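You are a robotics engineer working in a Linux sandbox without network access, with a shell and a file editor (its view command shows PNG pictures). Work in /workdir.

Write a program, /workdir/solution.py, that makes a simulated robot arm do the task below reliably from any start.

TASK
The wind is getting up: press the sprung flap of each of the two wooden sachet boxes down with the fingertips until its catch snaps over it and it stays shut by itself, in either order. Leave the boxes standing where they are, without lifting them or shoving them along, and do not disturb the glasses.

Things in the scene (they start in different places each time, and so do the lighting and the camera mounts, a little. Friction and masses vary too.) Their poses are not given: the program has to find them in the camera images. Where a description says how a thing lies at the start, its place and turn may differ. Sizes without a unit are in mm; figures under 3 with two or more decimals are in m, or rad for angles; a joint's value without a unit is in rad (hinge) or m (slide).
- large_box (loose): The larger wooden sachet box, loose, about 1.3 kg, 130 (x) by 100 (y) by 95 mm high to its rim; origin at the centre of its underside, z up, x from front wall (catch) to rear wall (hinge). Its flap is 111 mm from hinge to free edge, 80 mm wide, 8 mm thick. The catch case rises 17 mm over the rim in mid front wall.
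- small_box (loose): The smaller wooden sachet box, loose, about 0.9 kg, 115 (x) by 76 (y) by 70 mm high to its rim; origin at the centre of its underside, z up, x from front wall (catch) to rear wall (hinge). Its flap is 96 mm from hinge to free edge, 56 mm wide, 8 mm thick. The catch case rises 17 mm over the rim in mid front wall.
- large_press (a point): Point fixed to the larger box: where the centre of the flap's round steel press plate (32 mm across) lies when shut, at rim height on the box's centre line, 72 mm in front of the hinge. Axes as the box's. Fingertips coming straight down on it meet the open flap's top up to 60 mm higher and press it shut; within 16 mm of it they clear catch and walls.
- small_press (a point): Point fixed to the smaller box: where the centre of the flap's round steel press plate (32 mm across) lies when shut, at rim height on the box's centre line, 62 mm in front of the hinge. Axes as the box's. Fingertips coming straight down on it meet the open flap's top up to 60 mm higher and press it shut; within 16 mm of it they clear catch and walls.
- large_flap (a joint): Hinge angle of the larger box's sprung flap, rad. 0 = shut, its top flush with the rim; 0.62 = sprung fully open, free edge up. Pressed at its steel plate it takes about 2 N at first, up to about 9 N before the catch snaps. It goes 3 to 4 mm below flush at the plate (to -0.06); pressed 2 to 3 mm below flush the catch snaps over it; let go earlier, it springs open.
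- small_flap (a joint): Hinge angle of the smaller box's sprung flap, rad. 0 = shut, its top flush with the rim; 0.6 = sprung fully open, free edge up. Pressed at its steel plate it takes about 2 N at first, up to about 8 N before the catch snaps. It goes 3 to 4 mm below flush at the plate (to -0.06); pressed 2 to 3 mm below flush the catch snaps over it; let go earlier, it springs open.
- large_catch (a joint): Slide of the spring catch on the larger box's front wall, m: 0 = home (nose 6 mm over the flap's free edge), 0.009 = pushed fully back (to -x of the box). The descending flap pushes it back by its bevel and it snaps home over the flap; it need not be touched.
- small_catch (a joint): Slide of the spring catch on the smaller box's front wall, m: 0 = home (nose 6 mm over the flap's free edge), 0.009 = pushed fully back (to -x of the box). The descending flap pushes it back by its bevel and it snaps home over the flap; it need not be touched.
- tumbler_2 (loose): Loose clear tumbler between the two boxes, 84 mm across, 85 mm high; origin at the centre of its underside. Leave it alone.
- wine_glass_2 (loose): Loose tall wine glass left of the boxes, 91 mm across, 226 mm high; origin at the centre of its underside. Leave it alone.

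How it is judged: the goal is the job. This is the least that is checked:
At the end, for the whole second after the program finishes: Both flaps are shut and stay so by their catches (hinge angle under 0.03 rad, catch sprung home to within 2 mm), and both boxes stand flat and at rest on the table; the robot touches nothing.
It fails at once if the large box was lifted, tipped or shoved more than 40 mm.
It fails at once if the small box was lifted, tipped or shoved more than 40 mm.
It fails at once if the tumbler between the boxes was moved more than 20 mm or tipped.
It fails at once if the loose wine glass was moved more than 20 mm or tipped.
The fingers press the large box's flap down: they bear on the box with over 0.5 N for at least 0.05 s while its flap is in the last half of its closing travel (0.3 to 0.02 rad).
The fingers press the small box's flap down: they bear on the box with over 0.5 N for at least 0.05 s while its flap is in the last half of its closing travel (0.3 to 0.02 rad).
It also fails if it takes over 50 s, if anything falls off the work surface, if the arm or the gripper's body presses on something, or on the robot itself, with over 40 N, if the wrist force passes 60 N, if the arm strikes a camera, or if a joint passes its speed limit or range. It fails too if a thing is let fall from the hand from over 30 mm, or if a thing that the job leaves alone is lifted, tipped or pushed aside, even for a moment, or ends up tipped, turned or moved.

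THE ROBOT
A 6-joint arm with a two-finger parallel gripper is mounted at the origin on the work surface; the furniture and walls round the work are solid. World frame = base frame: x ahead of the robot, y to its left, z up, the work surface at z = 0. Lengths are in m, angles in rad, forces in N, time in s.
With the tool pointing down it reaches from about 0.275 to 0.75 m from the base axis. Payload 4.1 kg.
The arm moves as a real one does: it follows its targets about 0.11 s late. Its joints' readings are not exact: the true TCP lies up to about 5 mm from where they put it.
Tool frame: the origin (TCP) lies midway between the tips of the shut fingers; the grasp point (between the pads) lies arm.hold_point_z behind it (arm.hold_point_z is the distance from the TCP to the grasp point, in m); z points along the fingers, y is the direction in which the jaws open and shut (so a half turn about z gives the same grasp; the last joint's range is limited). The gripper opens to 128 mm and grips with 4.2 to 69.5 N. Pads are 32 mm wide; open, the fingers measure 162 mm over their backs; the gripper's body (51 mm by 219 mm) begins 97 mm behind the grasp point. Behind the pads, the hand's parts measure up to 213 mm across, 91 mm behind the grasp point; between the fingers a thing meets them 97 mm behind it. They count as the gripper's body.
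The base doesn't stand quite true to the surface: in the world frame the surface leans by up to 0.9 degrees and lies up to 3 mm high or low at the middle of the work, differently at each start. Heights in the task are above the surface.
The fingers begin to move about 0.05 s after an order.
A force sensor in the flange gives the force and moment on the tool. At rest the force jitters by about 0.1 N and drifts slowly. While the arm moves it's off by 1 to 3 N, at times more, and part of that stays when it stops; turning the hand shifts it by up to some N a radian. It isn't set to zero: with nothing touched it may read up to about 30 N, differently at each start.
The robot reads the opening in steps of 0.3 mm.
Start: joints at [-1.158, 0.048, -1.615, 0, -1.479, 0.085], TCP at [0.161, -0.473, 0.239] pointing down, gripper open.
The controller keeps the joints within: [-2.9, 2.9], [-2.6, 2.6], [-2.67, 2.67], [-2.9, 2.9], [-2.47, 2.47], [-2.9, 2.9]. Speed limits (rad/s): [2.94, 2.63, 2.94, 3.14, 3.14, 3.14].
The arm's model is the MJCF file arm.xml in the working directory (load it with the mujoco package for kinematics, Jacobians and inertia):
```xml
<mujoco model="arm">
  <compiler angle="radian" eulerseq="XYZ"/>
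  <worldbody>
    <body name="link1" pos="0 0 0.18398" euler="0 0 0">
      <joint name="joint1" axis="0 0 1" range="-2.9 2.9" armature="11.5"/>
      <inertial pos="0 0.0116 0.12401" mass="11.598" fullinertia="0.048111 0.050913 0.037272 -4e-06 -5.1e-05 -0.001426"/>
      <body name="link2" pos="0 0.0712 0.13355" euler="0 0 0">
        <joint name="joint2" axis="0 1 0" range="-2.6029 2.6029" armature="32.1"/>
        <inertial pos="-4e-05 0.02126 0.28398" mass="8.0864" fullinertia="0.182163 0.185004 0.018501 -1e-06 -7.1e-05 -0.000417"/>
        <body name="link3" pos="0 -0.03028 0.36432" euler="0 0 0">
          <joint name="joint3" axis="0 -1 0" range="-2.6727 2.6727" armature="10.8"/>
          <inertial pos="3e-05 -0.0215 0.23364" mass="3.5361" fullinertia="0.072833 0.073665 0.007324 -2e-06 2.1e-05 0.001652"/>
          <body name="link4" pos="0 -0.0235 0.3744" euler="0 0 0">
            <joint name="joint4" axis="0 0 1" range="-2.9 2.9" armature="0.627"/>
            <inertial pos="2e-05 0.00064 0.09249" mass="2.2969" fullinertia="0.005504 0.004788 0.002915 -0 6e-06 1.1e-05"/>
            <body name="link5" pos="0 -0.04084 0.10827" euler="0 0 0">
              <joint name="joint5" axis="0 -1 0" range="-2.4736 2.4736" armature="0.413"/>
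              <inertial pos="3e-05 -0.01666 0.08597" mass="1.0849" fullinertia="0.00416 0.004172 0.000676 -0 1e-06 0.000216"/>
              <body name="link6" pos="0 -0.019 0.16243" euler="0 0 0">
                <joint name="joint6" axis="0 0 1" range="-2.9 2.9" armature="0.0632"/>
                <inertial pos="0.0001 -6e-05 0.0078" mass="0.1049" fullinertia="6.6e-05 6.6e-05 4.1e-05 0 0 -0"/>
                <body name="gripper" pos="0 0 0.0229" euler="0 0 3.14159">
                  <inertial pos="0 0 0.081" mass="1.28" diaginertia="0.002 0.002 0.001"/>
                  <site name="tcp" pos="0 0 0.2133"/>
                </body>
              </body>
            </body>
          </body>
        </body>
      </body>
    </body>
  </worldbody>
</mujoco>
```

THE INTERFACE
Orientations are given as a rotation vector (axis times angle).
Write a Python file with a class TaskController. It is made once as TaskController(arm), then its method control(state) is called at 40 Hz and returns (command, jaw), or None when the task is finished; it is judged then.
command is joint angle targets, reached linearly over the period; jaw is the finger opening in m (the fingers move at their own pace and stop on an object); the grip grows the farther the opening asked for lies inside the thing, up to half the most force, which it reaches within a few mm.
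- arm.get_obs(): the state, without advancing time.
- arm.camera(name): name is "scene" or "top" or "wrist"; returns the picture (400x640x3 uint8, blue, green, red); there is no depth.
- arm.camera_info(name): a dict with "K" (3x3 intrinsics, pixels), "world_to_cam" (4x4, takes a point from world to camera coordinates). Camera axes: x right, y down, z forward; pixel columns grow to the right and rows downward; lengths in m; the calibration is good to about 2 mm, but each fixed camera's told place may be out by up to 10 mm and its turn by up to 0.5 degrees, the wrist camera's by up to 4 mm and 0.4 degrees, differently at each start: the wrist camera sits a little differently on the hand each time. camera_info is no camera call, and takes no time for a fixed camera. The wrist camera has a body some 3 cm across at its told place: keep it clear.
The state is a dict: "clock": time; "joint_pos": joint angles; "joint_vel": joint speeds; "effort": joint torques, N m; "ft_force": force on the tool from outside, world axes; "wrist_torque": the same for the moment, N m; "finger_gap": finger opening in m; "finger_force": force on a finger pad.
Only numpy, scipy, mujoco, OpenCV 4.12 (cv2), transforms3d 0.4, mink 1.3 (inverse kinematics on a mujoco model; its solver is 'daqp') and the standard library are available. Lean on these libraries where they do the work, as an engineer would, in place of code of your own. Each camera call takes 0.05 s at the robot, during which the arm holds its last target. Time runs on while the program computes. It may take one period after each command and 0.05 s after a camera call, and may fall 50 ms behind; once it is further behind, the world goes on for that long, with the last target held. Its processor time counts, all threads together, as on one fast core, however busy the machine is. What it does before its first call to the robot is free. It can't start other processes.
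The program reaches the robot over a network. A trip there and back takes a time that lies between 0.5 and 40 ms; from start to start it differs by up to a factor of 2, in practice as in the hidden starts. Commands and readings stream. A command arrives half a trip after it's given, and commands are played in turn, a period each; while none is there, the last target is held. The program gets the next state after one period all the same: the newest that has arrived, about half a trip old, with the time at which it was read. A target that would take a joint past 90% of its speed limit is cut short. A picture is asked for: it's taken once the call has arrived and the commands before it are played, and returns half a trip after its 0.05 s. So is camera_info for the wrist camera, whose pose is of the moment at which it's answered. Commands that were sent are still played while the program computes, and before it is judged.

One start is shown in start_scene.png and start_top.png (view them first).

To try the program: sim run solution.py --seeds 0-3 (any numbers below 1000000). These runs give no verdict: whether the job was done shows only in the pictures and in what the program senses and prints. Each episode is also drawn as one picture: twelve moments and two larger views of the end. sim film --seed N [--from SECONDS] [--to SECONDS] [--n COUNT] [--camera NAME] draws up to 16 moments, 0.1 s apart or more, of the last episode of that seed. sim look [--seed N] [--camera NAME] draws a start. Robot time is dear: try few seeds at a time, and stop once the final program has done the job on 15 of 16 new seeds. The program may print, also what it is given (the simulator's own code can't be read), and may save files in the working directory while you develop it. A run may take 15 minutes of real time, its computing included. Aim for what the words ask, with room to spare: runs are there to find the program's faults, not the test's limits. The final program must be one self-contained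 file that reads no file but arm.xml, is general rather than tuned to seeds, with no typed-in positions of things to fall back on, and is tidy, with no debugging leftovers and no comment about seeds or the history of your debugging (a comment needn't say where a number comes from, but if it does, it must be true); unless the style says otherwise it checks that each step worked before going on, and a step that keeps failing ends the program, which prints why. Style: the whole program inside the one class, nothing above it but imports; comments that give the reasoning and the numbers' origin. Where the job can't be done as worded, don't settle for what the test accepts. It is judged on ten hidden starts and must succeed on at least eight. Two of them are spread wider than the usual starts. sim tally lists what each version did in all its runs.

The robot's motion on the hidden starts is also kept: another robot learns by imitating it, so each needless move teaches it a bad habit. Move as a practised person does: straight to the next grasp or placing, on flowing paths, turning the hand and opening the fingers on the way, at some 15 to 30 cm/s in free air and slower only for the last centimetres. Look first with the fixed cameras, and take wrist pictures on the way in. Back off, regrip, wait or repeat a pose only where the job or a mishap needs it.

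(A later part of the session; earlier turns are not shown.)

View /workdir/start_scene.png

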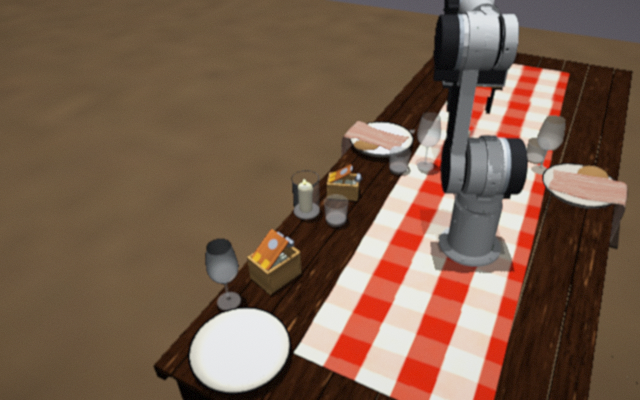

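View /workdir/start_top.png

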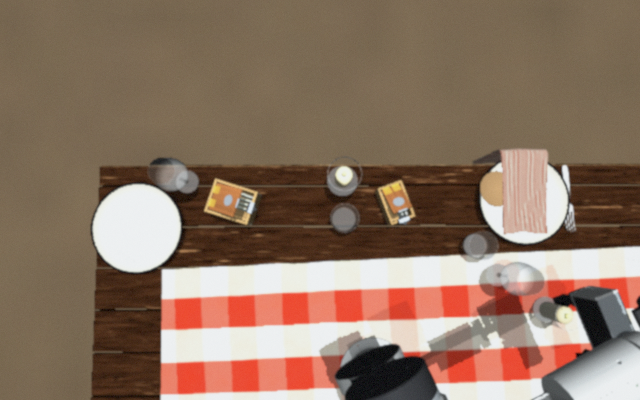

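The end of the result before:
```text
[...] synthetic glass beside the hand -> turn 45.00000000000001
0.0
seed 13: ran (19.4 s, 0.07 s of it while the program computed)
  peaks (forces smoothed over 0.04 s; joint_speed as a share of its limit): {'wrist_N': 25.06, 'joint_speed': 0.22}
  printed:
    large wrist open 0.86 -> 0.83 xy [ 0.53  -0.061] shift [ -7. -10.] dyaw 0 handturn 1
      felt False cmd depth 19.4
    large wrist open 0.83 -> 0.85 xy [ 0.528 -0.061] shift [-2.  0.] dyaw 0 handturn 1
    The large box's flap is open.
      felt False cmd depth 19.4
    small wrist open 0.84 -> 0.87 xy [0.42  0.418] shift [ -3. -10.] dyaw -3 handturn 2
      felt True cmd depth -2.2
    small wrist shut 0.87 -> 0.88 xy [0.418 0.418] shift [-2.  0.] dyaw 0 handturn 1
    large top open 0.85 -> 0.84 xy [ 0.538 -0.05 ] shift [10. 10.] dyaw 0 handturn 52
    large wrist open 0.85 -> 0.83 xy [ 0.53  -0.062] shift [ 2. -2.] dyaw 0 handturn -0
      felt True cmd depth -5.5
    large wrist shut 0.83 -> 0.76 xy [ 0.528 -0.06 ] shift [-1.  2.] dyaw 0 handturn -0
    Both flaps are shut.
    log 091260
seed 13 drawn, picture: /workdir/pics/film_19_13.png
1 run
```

```bash
cd /workdir; sim run solution.py --seeds 1000-1007 | tee f1.txt
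```

```text
seed 1000: ran (13.27 s, 0.07 s of it while the program computed)
  peaks (forces smoothed over 0.04 s; joint_speed as a share of its limit): {'wrist_N': 25.18, 'joint_speed': 0.2}
  printed:
    Both flaps are shut.
seed 1001: ran (13.34 s, 0.06 s of it while the program computed)
  peaks (forces smoothed over 0.04 s; joint_speed as a share of its limit): {'wrist_N': 27.18, 'joint_speed': 0.2}
  printed:
    Both flaps are shut.
seed 1002: ran (12.62 s, 0.07 s of it while the program computed)
  peaks (forces smoothed over 0.04 s; joint_speed as a share of its limit): {'wrist_N': 26.18, 'joint_speed': 0.21}
  printed:
    Both flaps are shut.
seed 1003: ran (13.37 s, 0.1 s of it while the program computed)
  peaks (forces smoothed over 0.04 s; joint_speed as a share of its limit): {'wrist_N': 25.94, 'joint_speed': 0.2}
  printed:
    Both flaps are shut.
seed 1004: ran (13.08 s, 0.06 s of it while the program computed)
  peaks (forces smoothed over 0.04 s; joint_speed as a share of its limit): {'wrist_N': 25.82, 'joint_speed': 0.21}
  printed:
    Both flaps are shut.
seed 1005: ran (13.36 s, 0.06 s of it while the program computed)
  peaks (forces smoothed over 0.04 s; joint_speed as a share of its limit): {'wrist_N': 28.07, 'joint_speed': 0.23}
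  printed:
    Both flaps are shut.
seed 1006: ran (12.96 s, 0.06 s of it while the program computed)
  peaks (forces smoothed over 0.04 s; joint_speed as a share of its limit): {'wrist_N': 26.78, 'joint_speed': 0.21}
  printed:
    Both flaps are shut.
seed 1007: ran (13.96 s, 0.06 s of it while the program computed)
  peaks (forces smoothed over 0.04 s; joint_speed as a share of its limit): {'wrist_N': 22.65, 'joint_speed': 0.21}
  printed:
    Both flaps are shut.
seed 1000 drawn, picture: /workdir/pics/film_27_1000.png
seed 1001 drawn, picture: /workdir/pics/film_27_1001.png
seed 1002 drawn, picture: /workdir/pics/film_27_1002.png
seed 1003 drawn, picture: /workdir/pics/film_27_1003.png
seed 1004 drawn, picture: /workdir/pics/film_27_1004.png
seed 1005 drawn, picture: /workdir/pics/film_27_1005.png
seed 1006 drawn, picture: /workdir/pics/film_27_1006.png
seed 1007 drawn, picture: /workdir/pics/film_27_1007.png
8 run
```

```bash
cd /workdir; cat > ends.py <<'E'
import sys,re,subprocess,cv2,numpy as np
rows=[]
for s,f in re.findall(r'seed (\d+) drawn, picture: (\S+)',open(sys.argv[1]).read()):
    im=cv2.imread(f);w=im[675:,:600];t=im[675:,600:]
    st=cv2.imread(subprocess.run(['sim','look','--seed',s,'--camera','top'],capture_output=True,text=True).stdout.split()[1])
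    sift=cv2.SIFT_create();(k1,d1),(k2,d2)=[sift.detectAndCompute(x,None) for x in (st,t)]
    m=[a for a,b in cv2.BFMatcher().knnMatch(d1,d2,k=2) if a.distance<.75*b.distance]
    A,_=cv2.estimateAffinePartial2D(np.float32([k1[a.queryIdx].pt for a in m]),np.float32([k2[a.trainIdx].pt for a in m]))
    st=cv2.warpAffine(st,A,t.shape[1::-1]);df=cv2.convertScaleAbs(cv2.absdiff(st,cv2.GaussianBlur(t,(0,0),.9)),alpha=3)
    rows.append(cv2.putText(np.hstack([w[90:340,130:530],t[110:360],df[110:360]]),s,(5,20),0,.7,(255,255,255),2))
cv2.imwrite('m.png',np.vstack(rows))
E
python3 ends.py f1.txt
```

View /workdir/m.png

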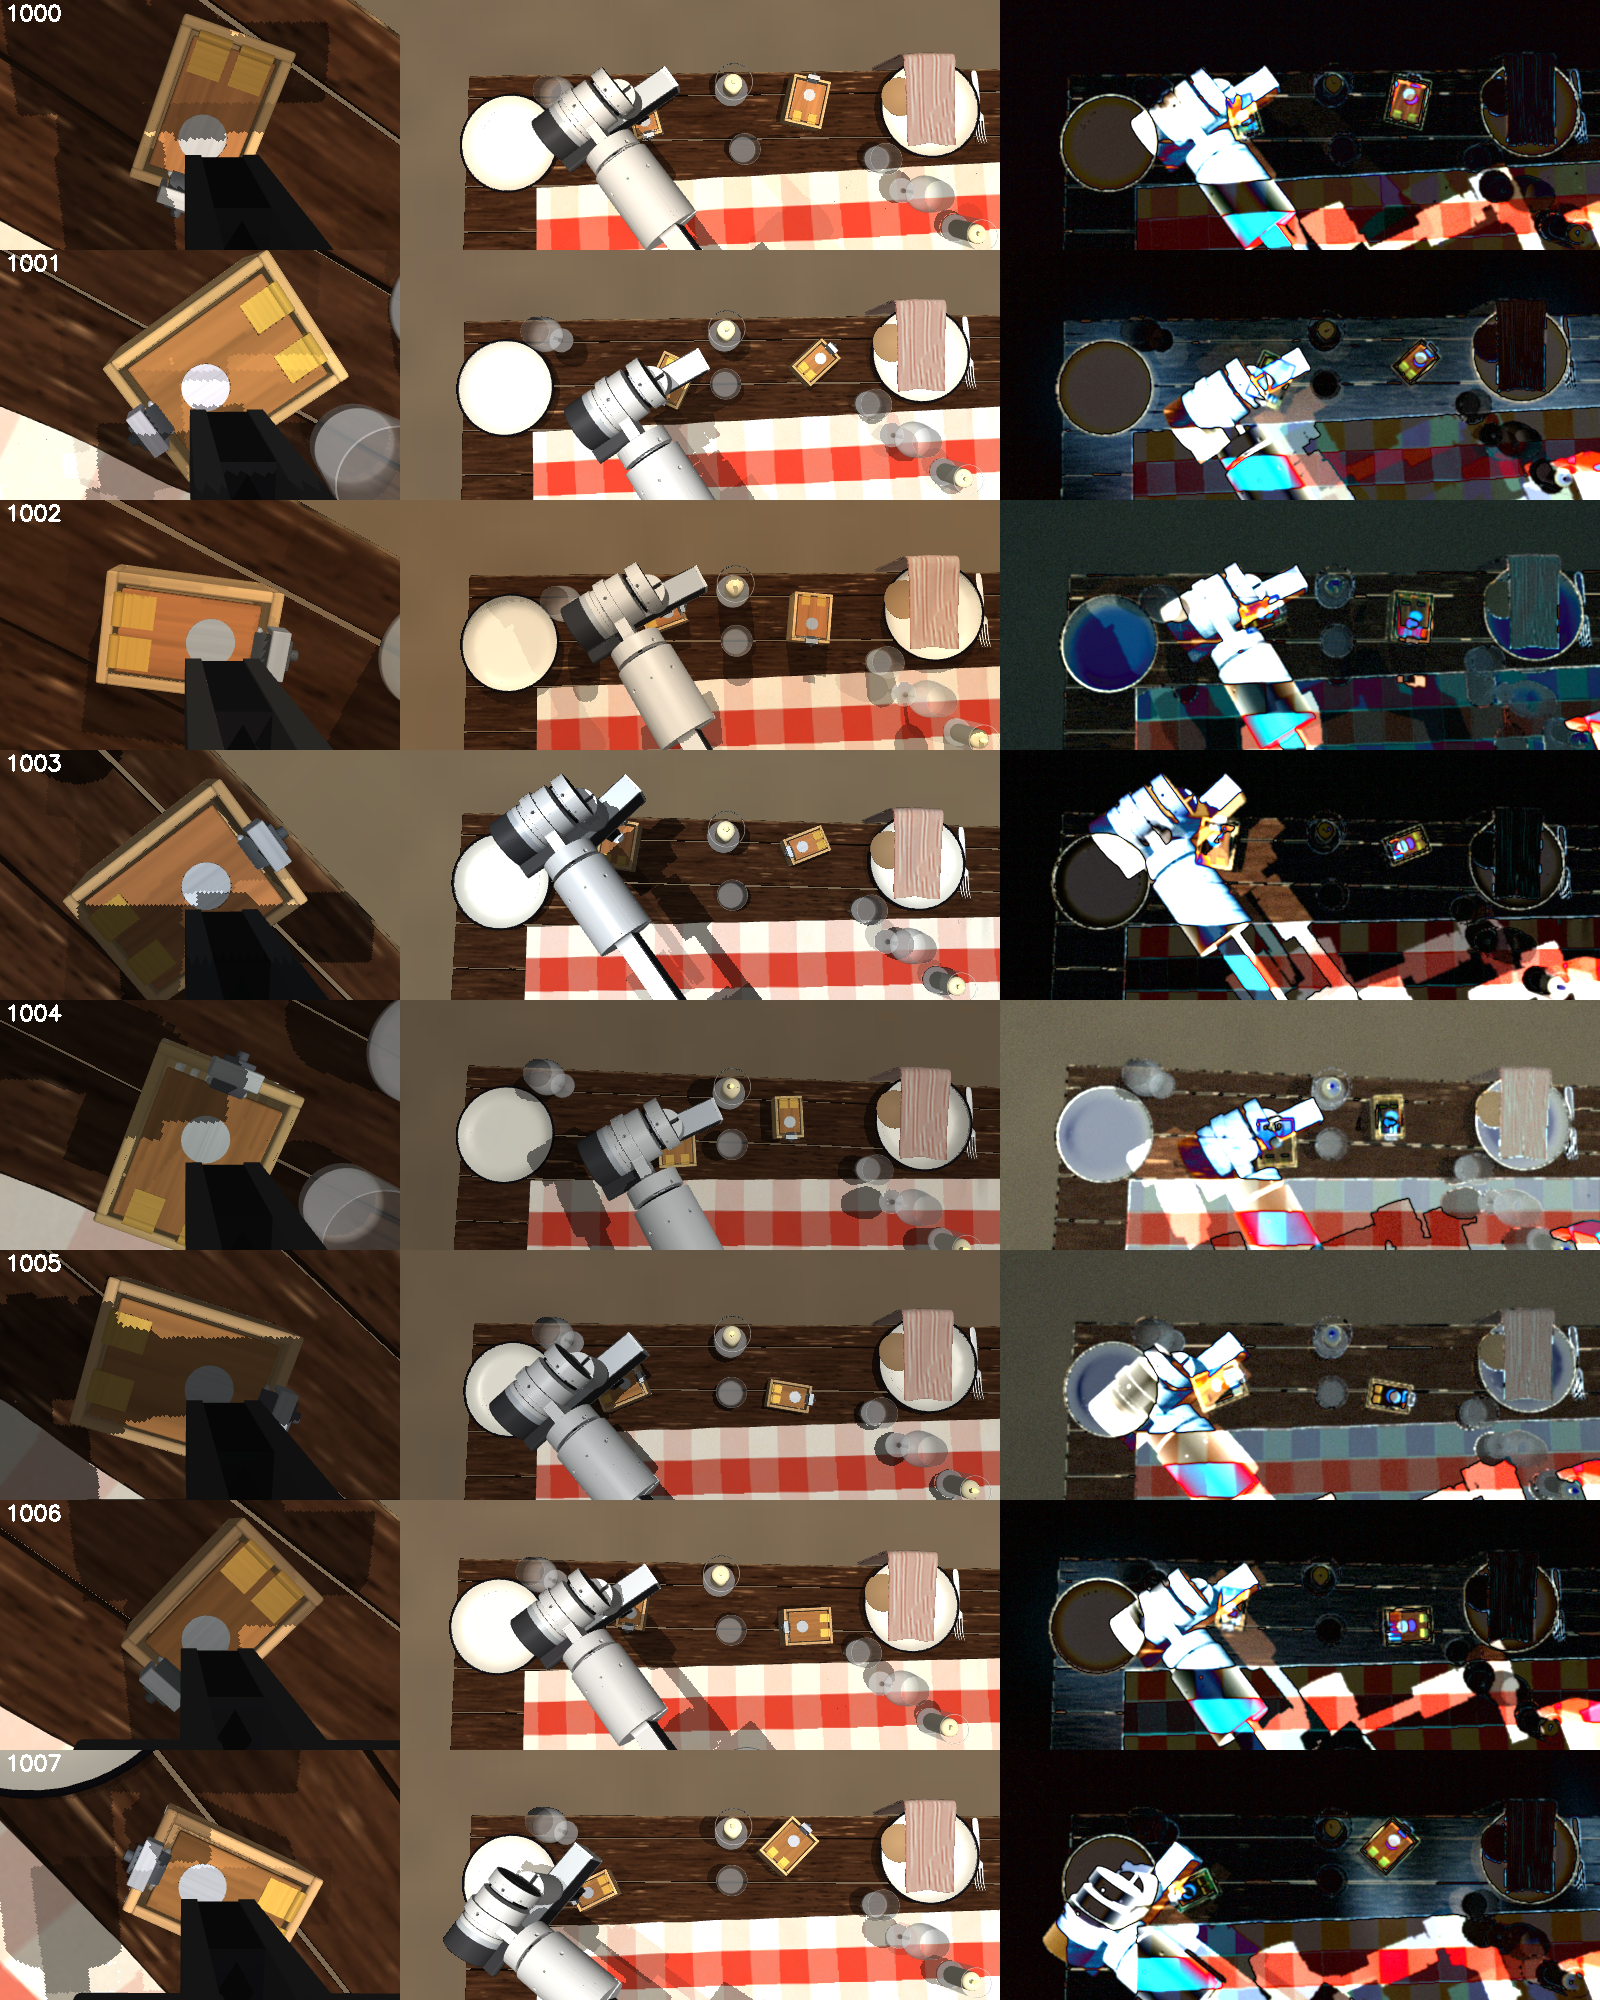

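```bash
cd /workdir; sim run solution.py --seeds 1008-1015 | tee f2.txt | grep -v drawn; python3 ends.py f2.txt; sim tally; sim film --seed 1003 --from 8 --to 13.3 --n 6 --camera scene
```

View /workdir/m.png

```text
seed 1008: ran (12.68 s, 0.14 s of it while the program computed)
  peaks (forces smoothed over 0.04 s; joint_speed as a share of its limit): {'wrist_N': 23.91, 'joint_speed': 0.21}
  printed:
    Both flaps are shut.
seed 1009: ran (13.57 s, 0.07 s of it while the program computed)
  peaks (forces smoothed over 0.04 s; joint_speed as a share of its limit): {'wrist_N': 24.81, 'joint_speed': 0.2}
  printed:
    Both flaps are shut.
seed 1010: ran (12.89 s, 0.07 s of it while the program computed)
  peaks (forces smoothed over 0.04 s; joint_speed as a share of its limit): {'wrist_N': 24.74, 'joint_speed': 0.21}
  printed:
    Both flaps are shut.
seed 1011: ran (12.77 s, 0.15 s of it while the program computed)
  peaks (forces smoothed over 0.04 s; joint_speed as a share of its limit): {'wrist_N': 25.36, 'joint_speed': 0.21}
  printed:
    Both flaps are shut.
seed 1012: ran (12.63 s, 0.06 s of it while the program computed)
  peaks (forces smoothed over 0.04 s; joint_speed as a share of its limit): {'wrist_N': 25.06, 'joint_speed': 0.21}
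  printed:
    Both flaps are shut.
seed 1013: ran (13.33 s, 0.07 s of it while the program computed)
  peaks (forces smoothed over 0.04 s; joint_speed as a share of its limit): {'wrist_N': 30.08, 'joint_speed': 0.23}
  printed:
    Both flaps are shut.
seed 1014: ran (13.11 s, 0.08 s of it while the program computed)
  peaks (forces smoothed over 0.04 s; joint_speed as a share of its limit): {'wrist_N': 27.97, 'joint_speed': 0.2}
  printed:
    Both flaps are shut.
seed 1015: ran (13.11 s, 0.07 s of it while the program computed)
  peaks (forces smoothed over 0.04 s; joint_speed as a share of its limit): {'wrist_N': 25.36, 'joint_speed': 0.21}
  printed:
    Both flaps are shut.
8 run
version 1, probe.py: 8 runs, on seeds 0-7; peak wrist force 0 N, highest fall 0 mm, largest shift of a thing to be left alone 1 mm
version 2, dev.py: 2 runs, on seeds 0-1; peak wrist force 23 N, highest fall 0 mm, largest shift of a thing to be left alone 1 mm
version 3, dev.py: 4 runs, on seeds 12,20,23,43; peak wrist force 0 N, highest fall 0 mm, largest shift of a thing to be left alone 1 mm
version 4, dev.py: 4 runs, on seeds 12,20,23,43; peak wrist force 32 N, highest fall 0 mm, largest shift of a thing to be left alone 1 mm
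version 5, devf.py: 1 runs, on seeds 13; peak wrist force 25 N, highest fall 0 mm, largest shift of a thing to be left alone 1 mm
version 6, solution.py as it stands: 16 runs, on seeds 1000-1015; peak wrist force 30 N, highest fall 0 mm, largest shift of a thing to be left alone 2 mm
picture: /workdir/pics/part_0_1003.png
```

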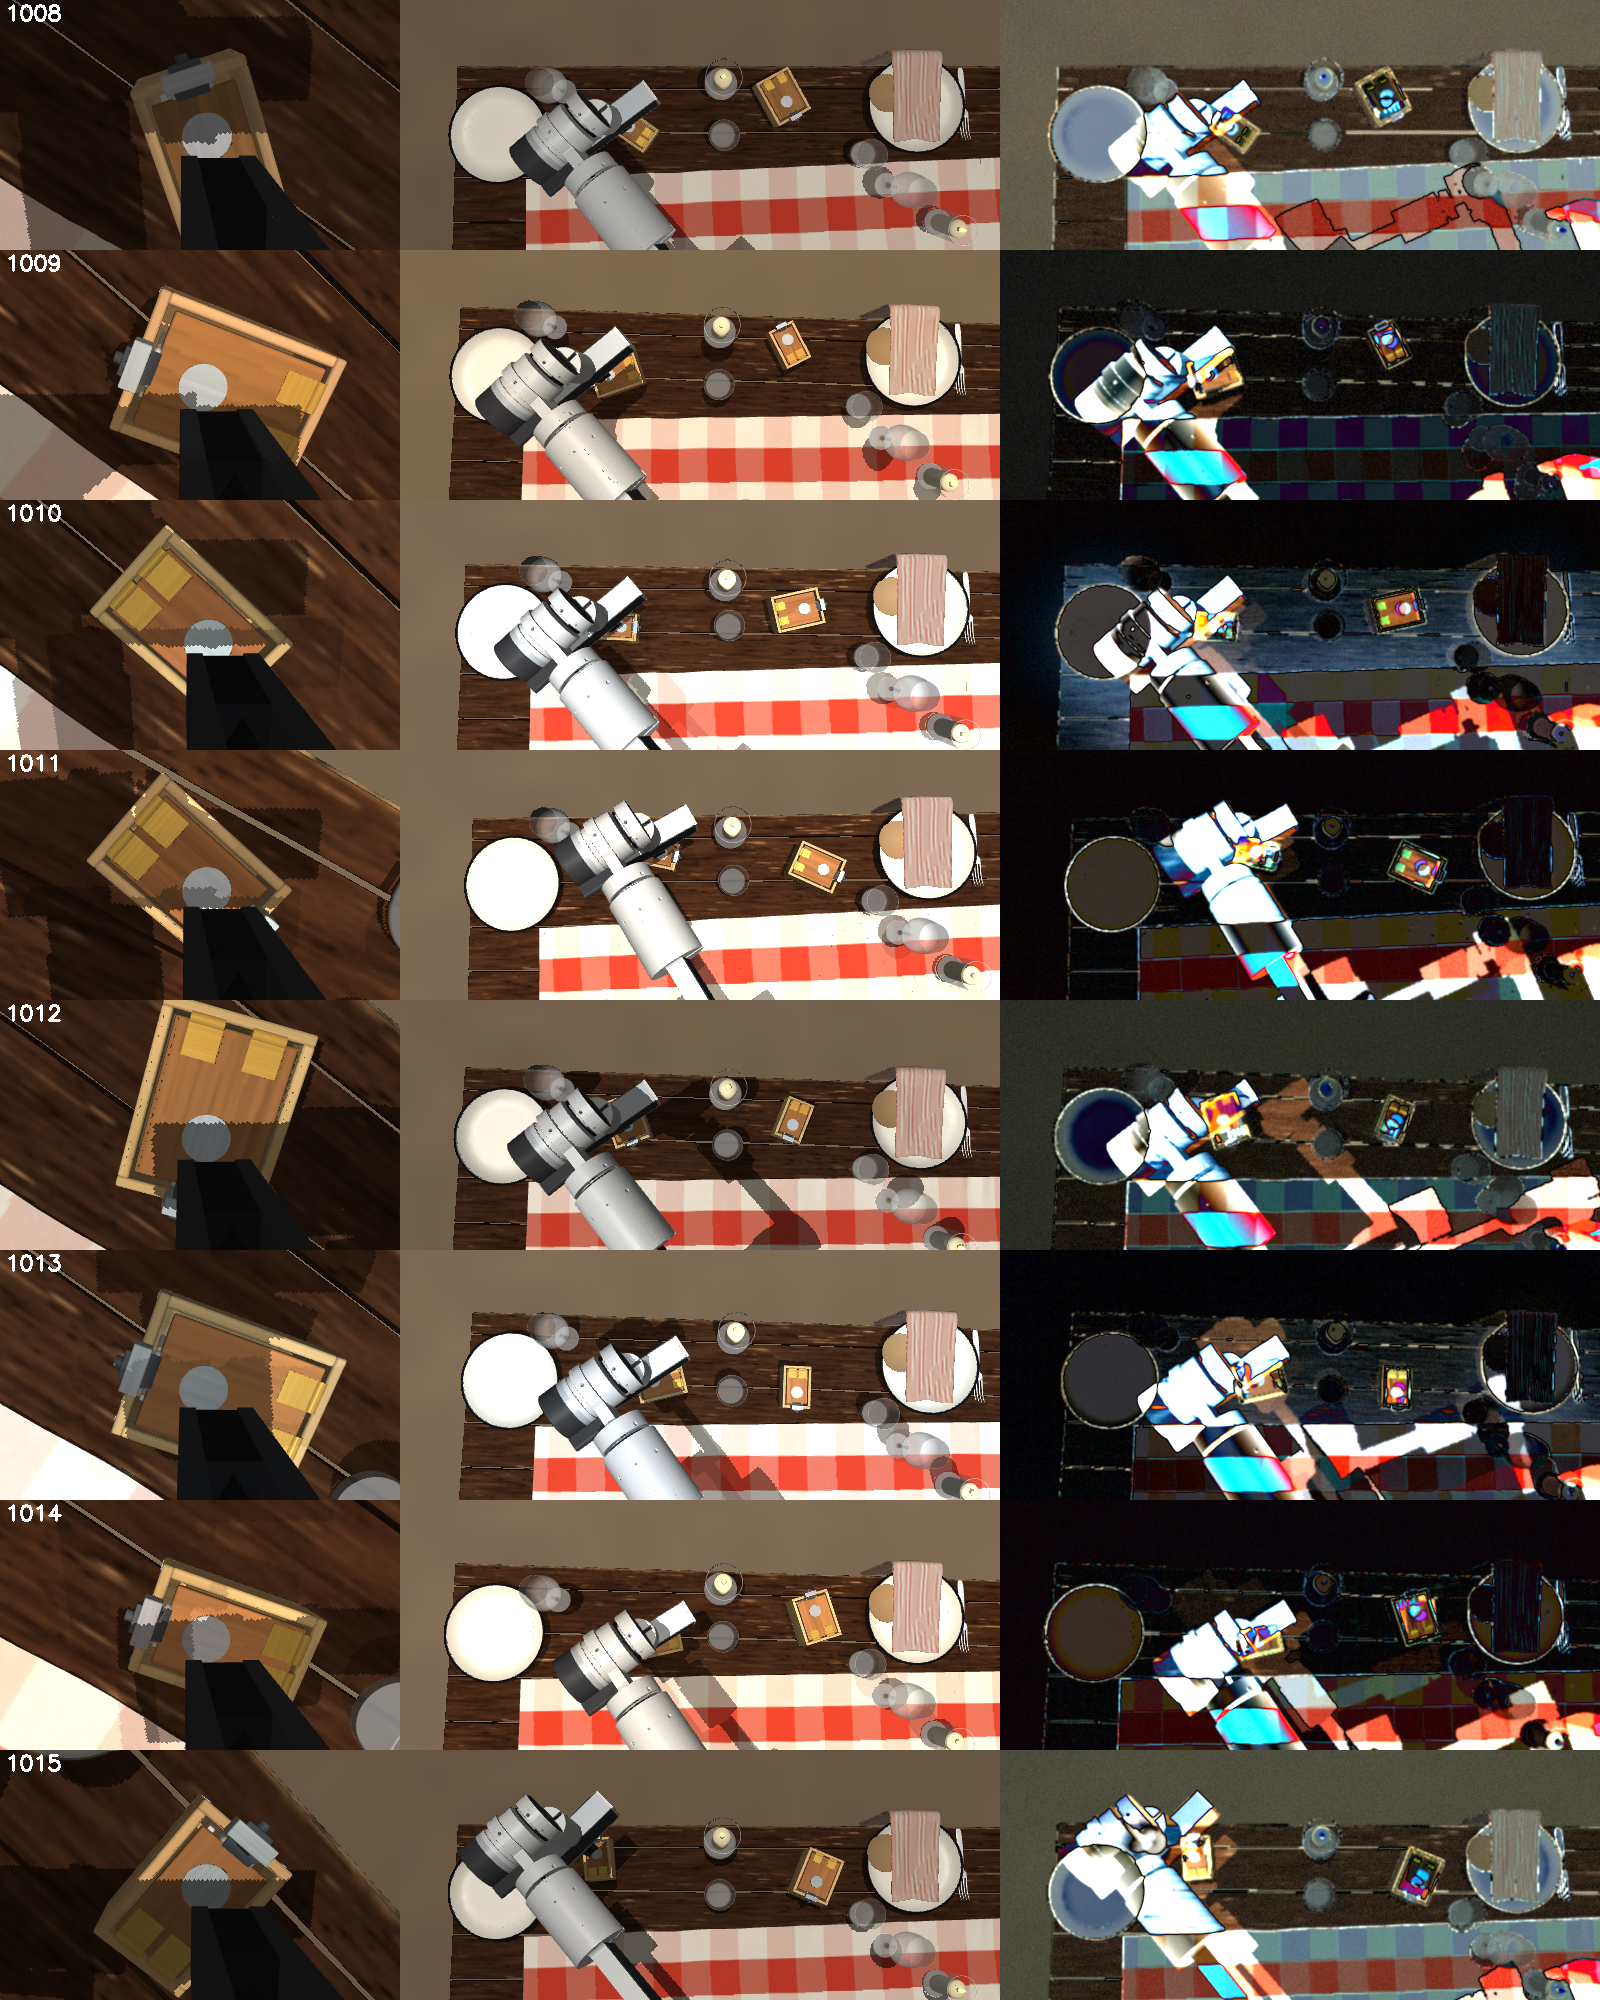

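```bash
cd /workdir; f=$(sim film --seed 1015 --from 8 --to 13.1 --n 6 --camera scene | awk '{print $2}'); python3 -c "
import cv2,numpy as np
cv2.imwrite('m.png',np.vstack([cv2.imread('pics/part_0_1003.png'),cv2.imread('$f')]))"; rm -f dev.py devf.py fault.py t?.py v*.py; grep -n -i -E "seed|pickle|debug" solution.py
```

View /workdir/m.png

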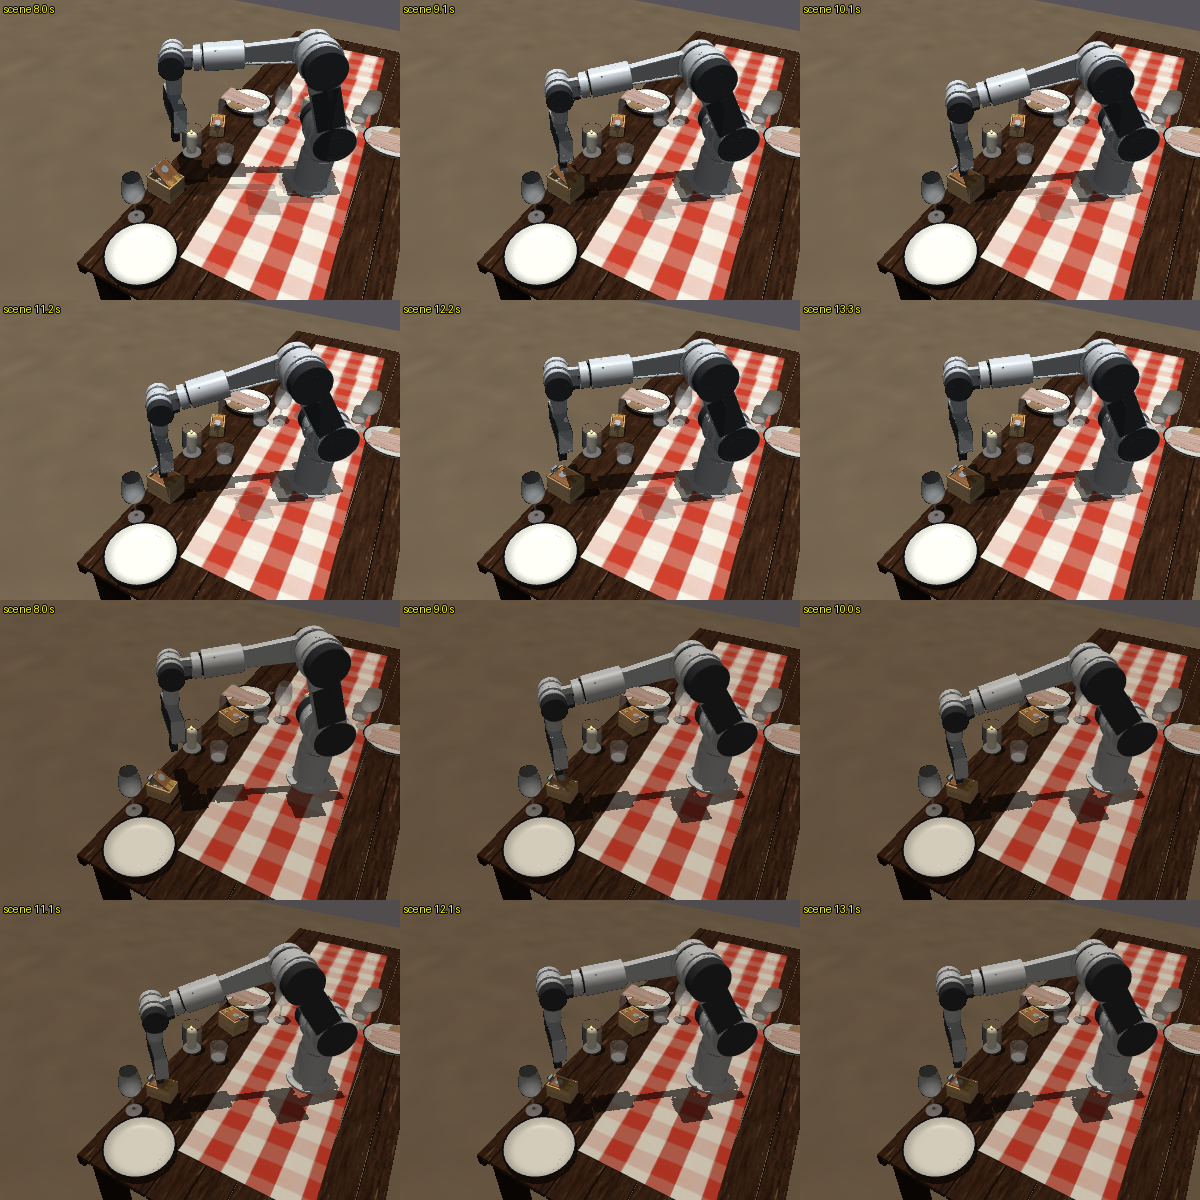

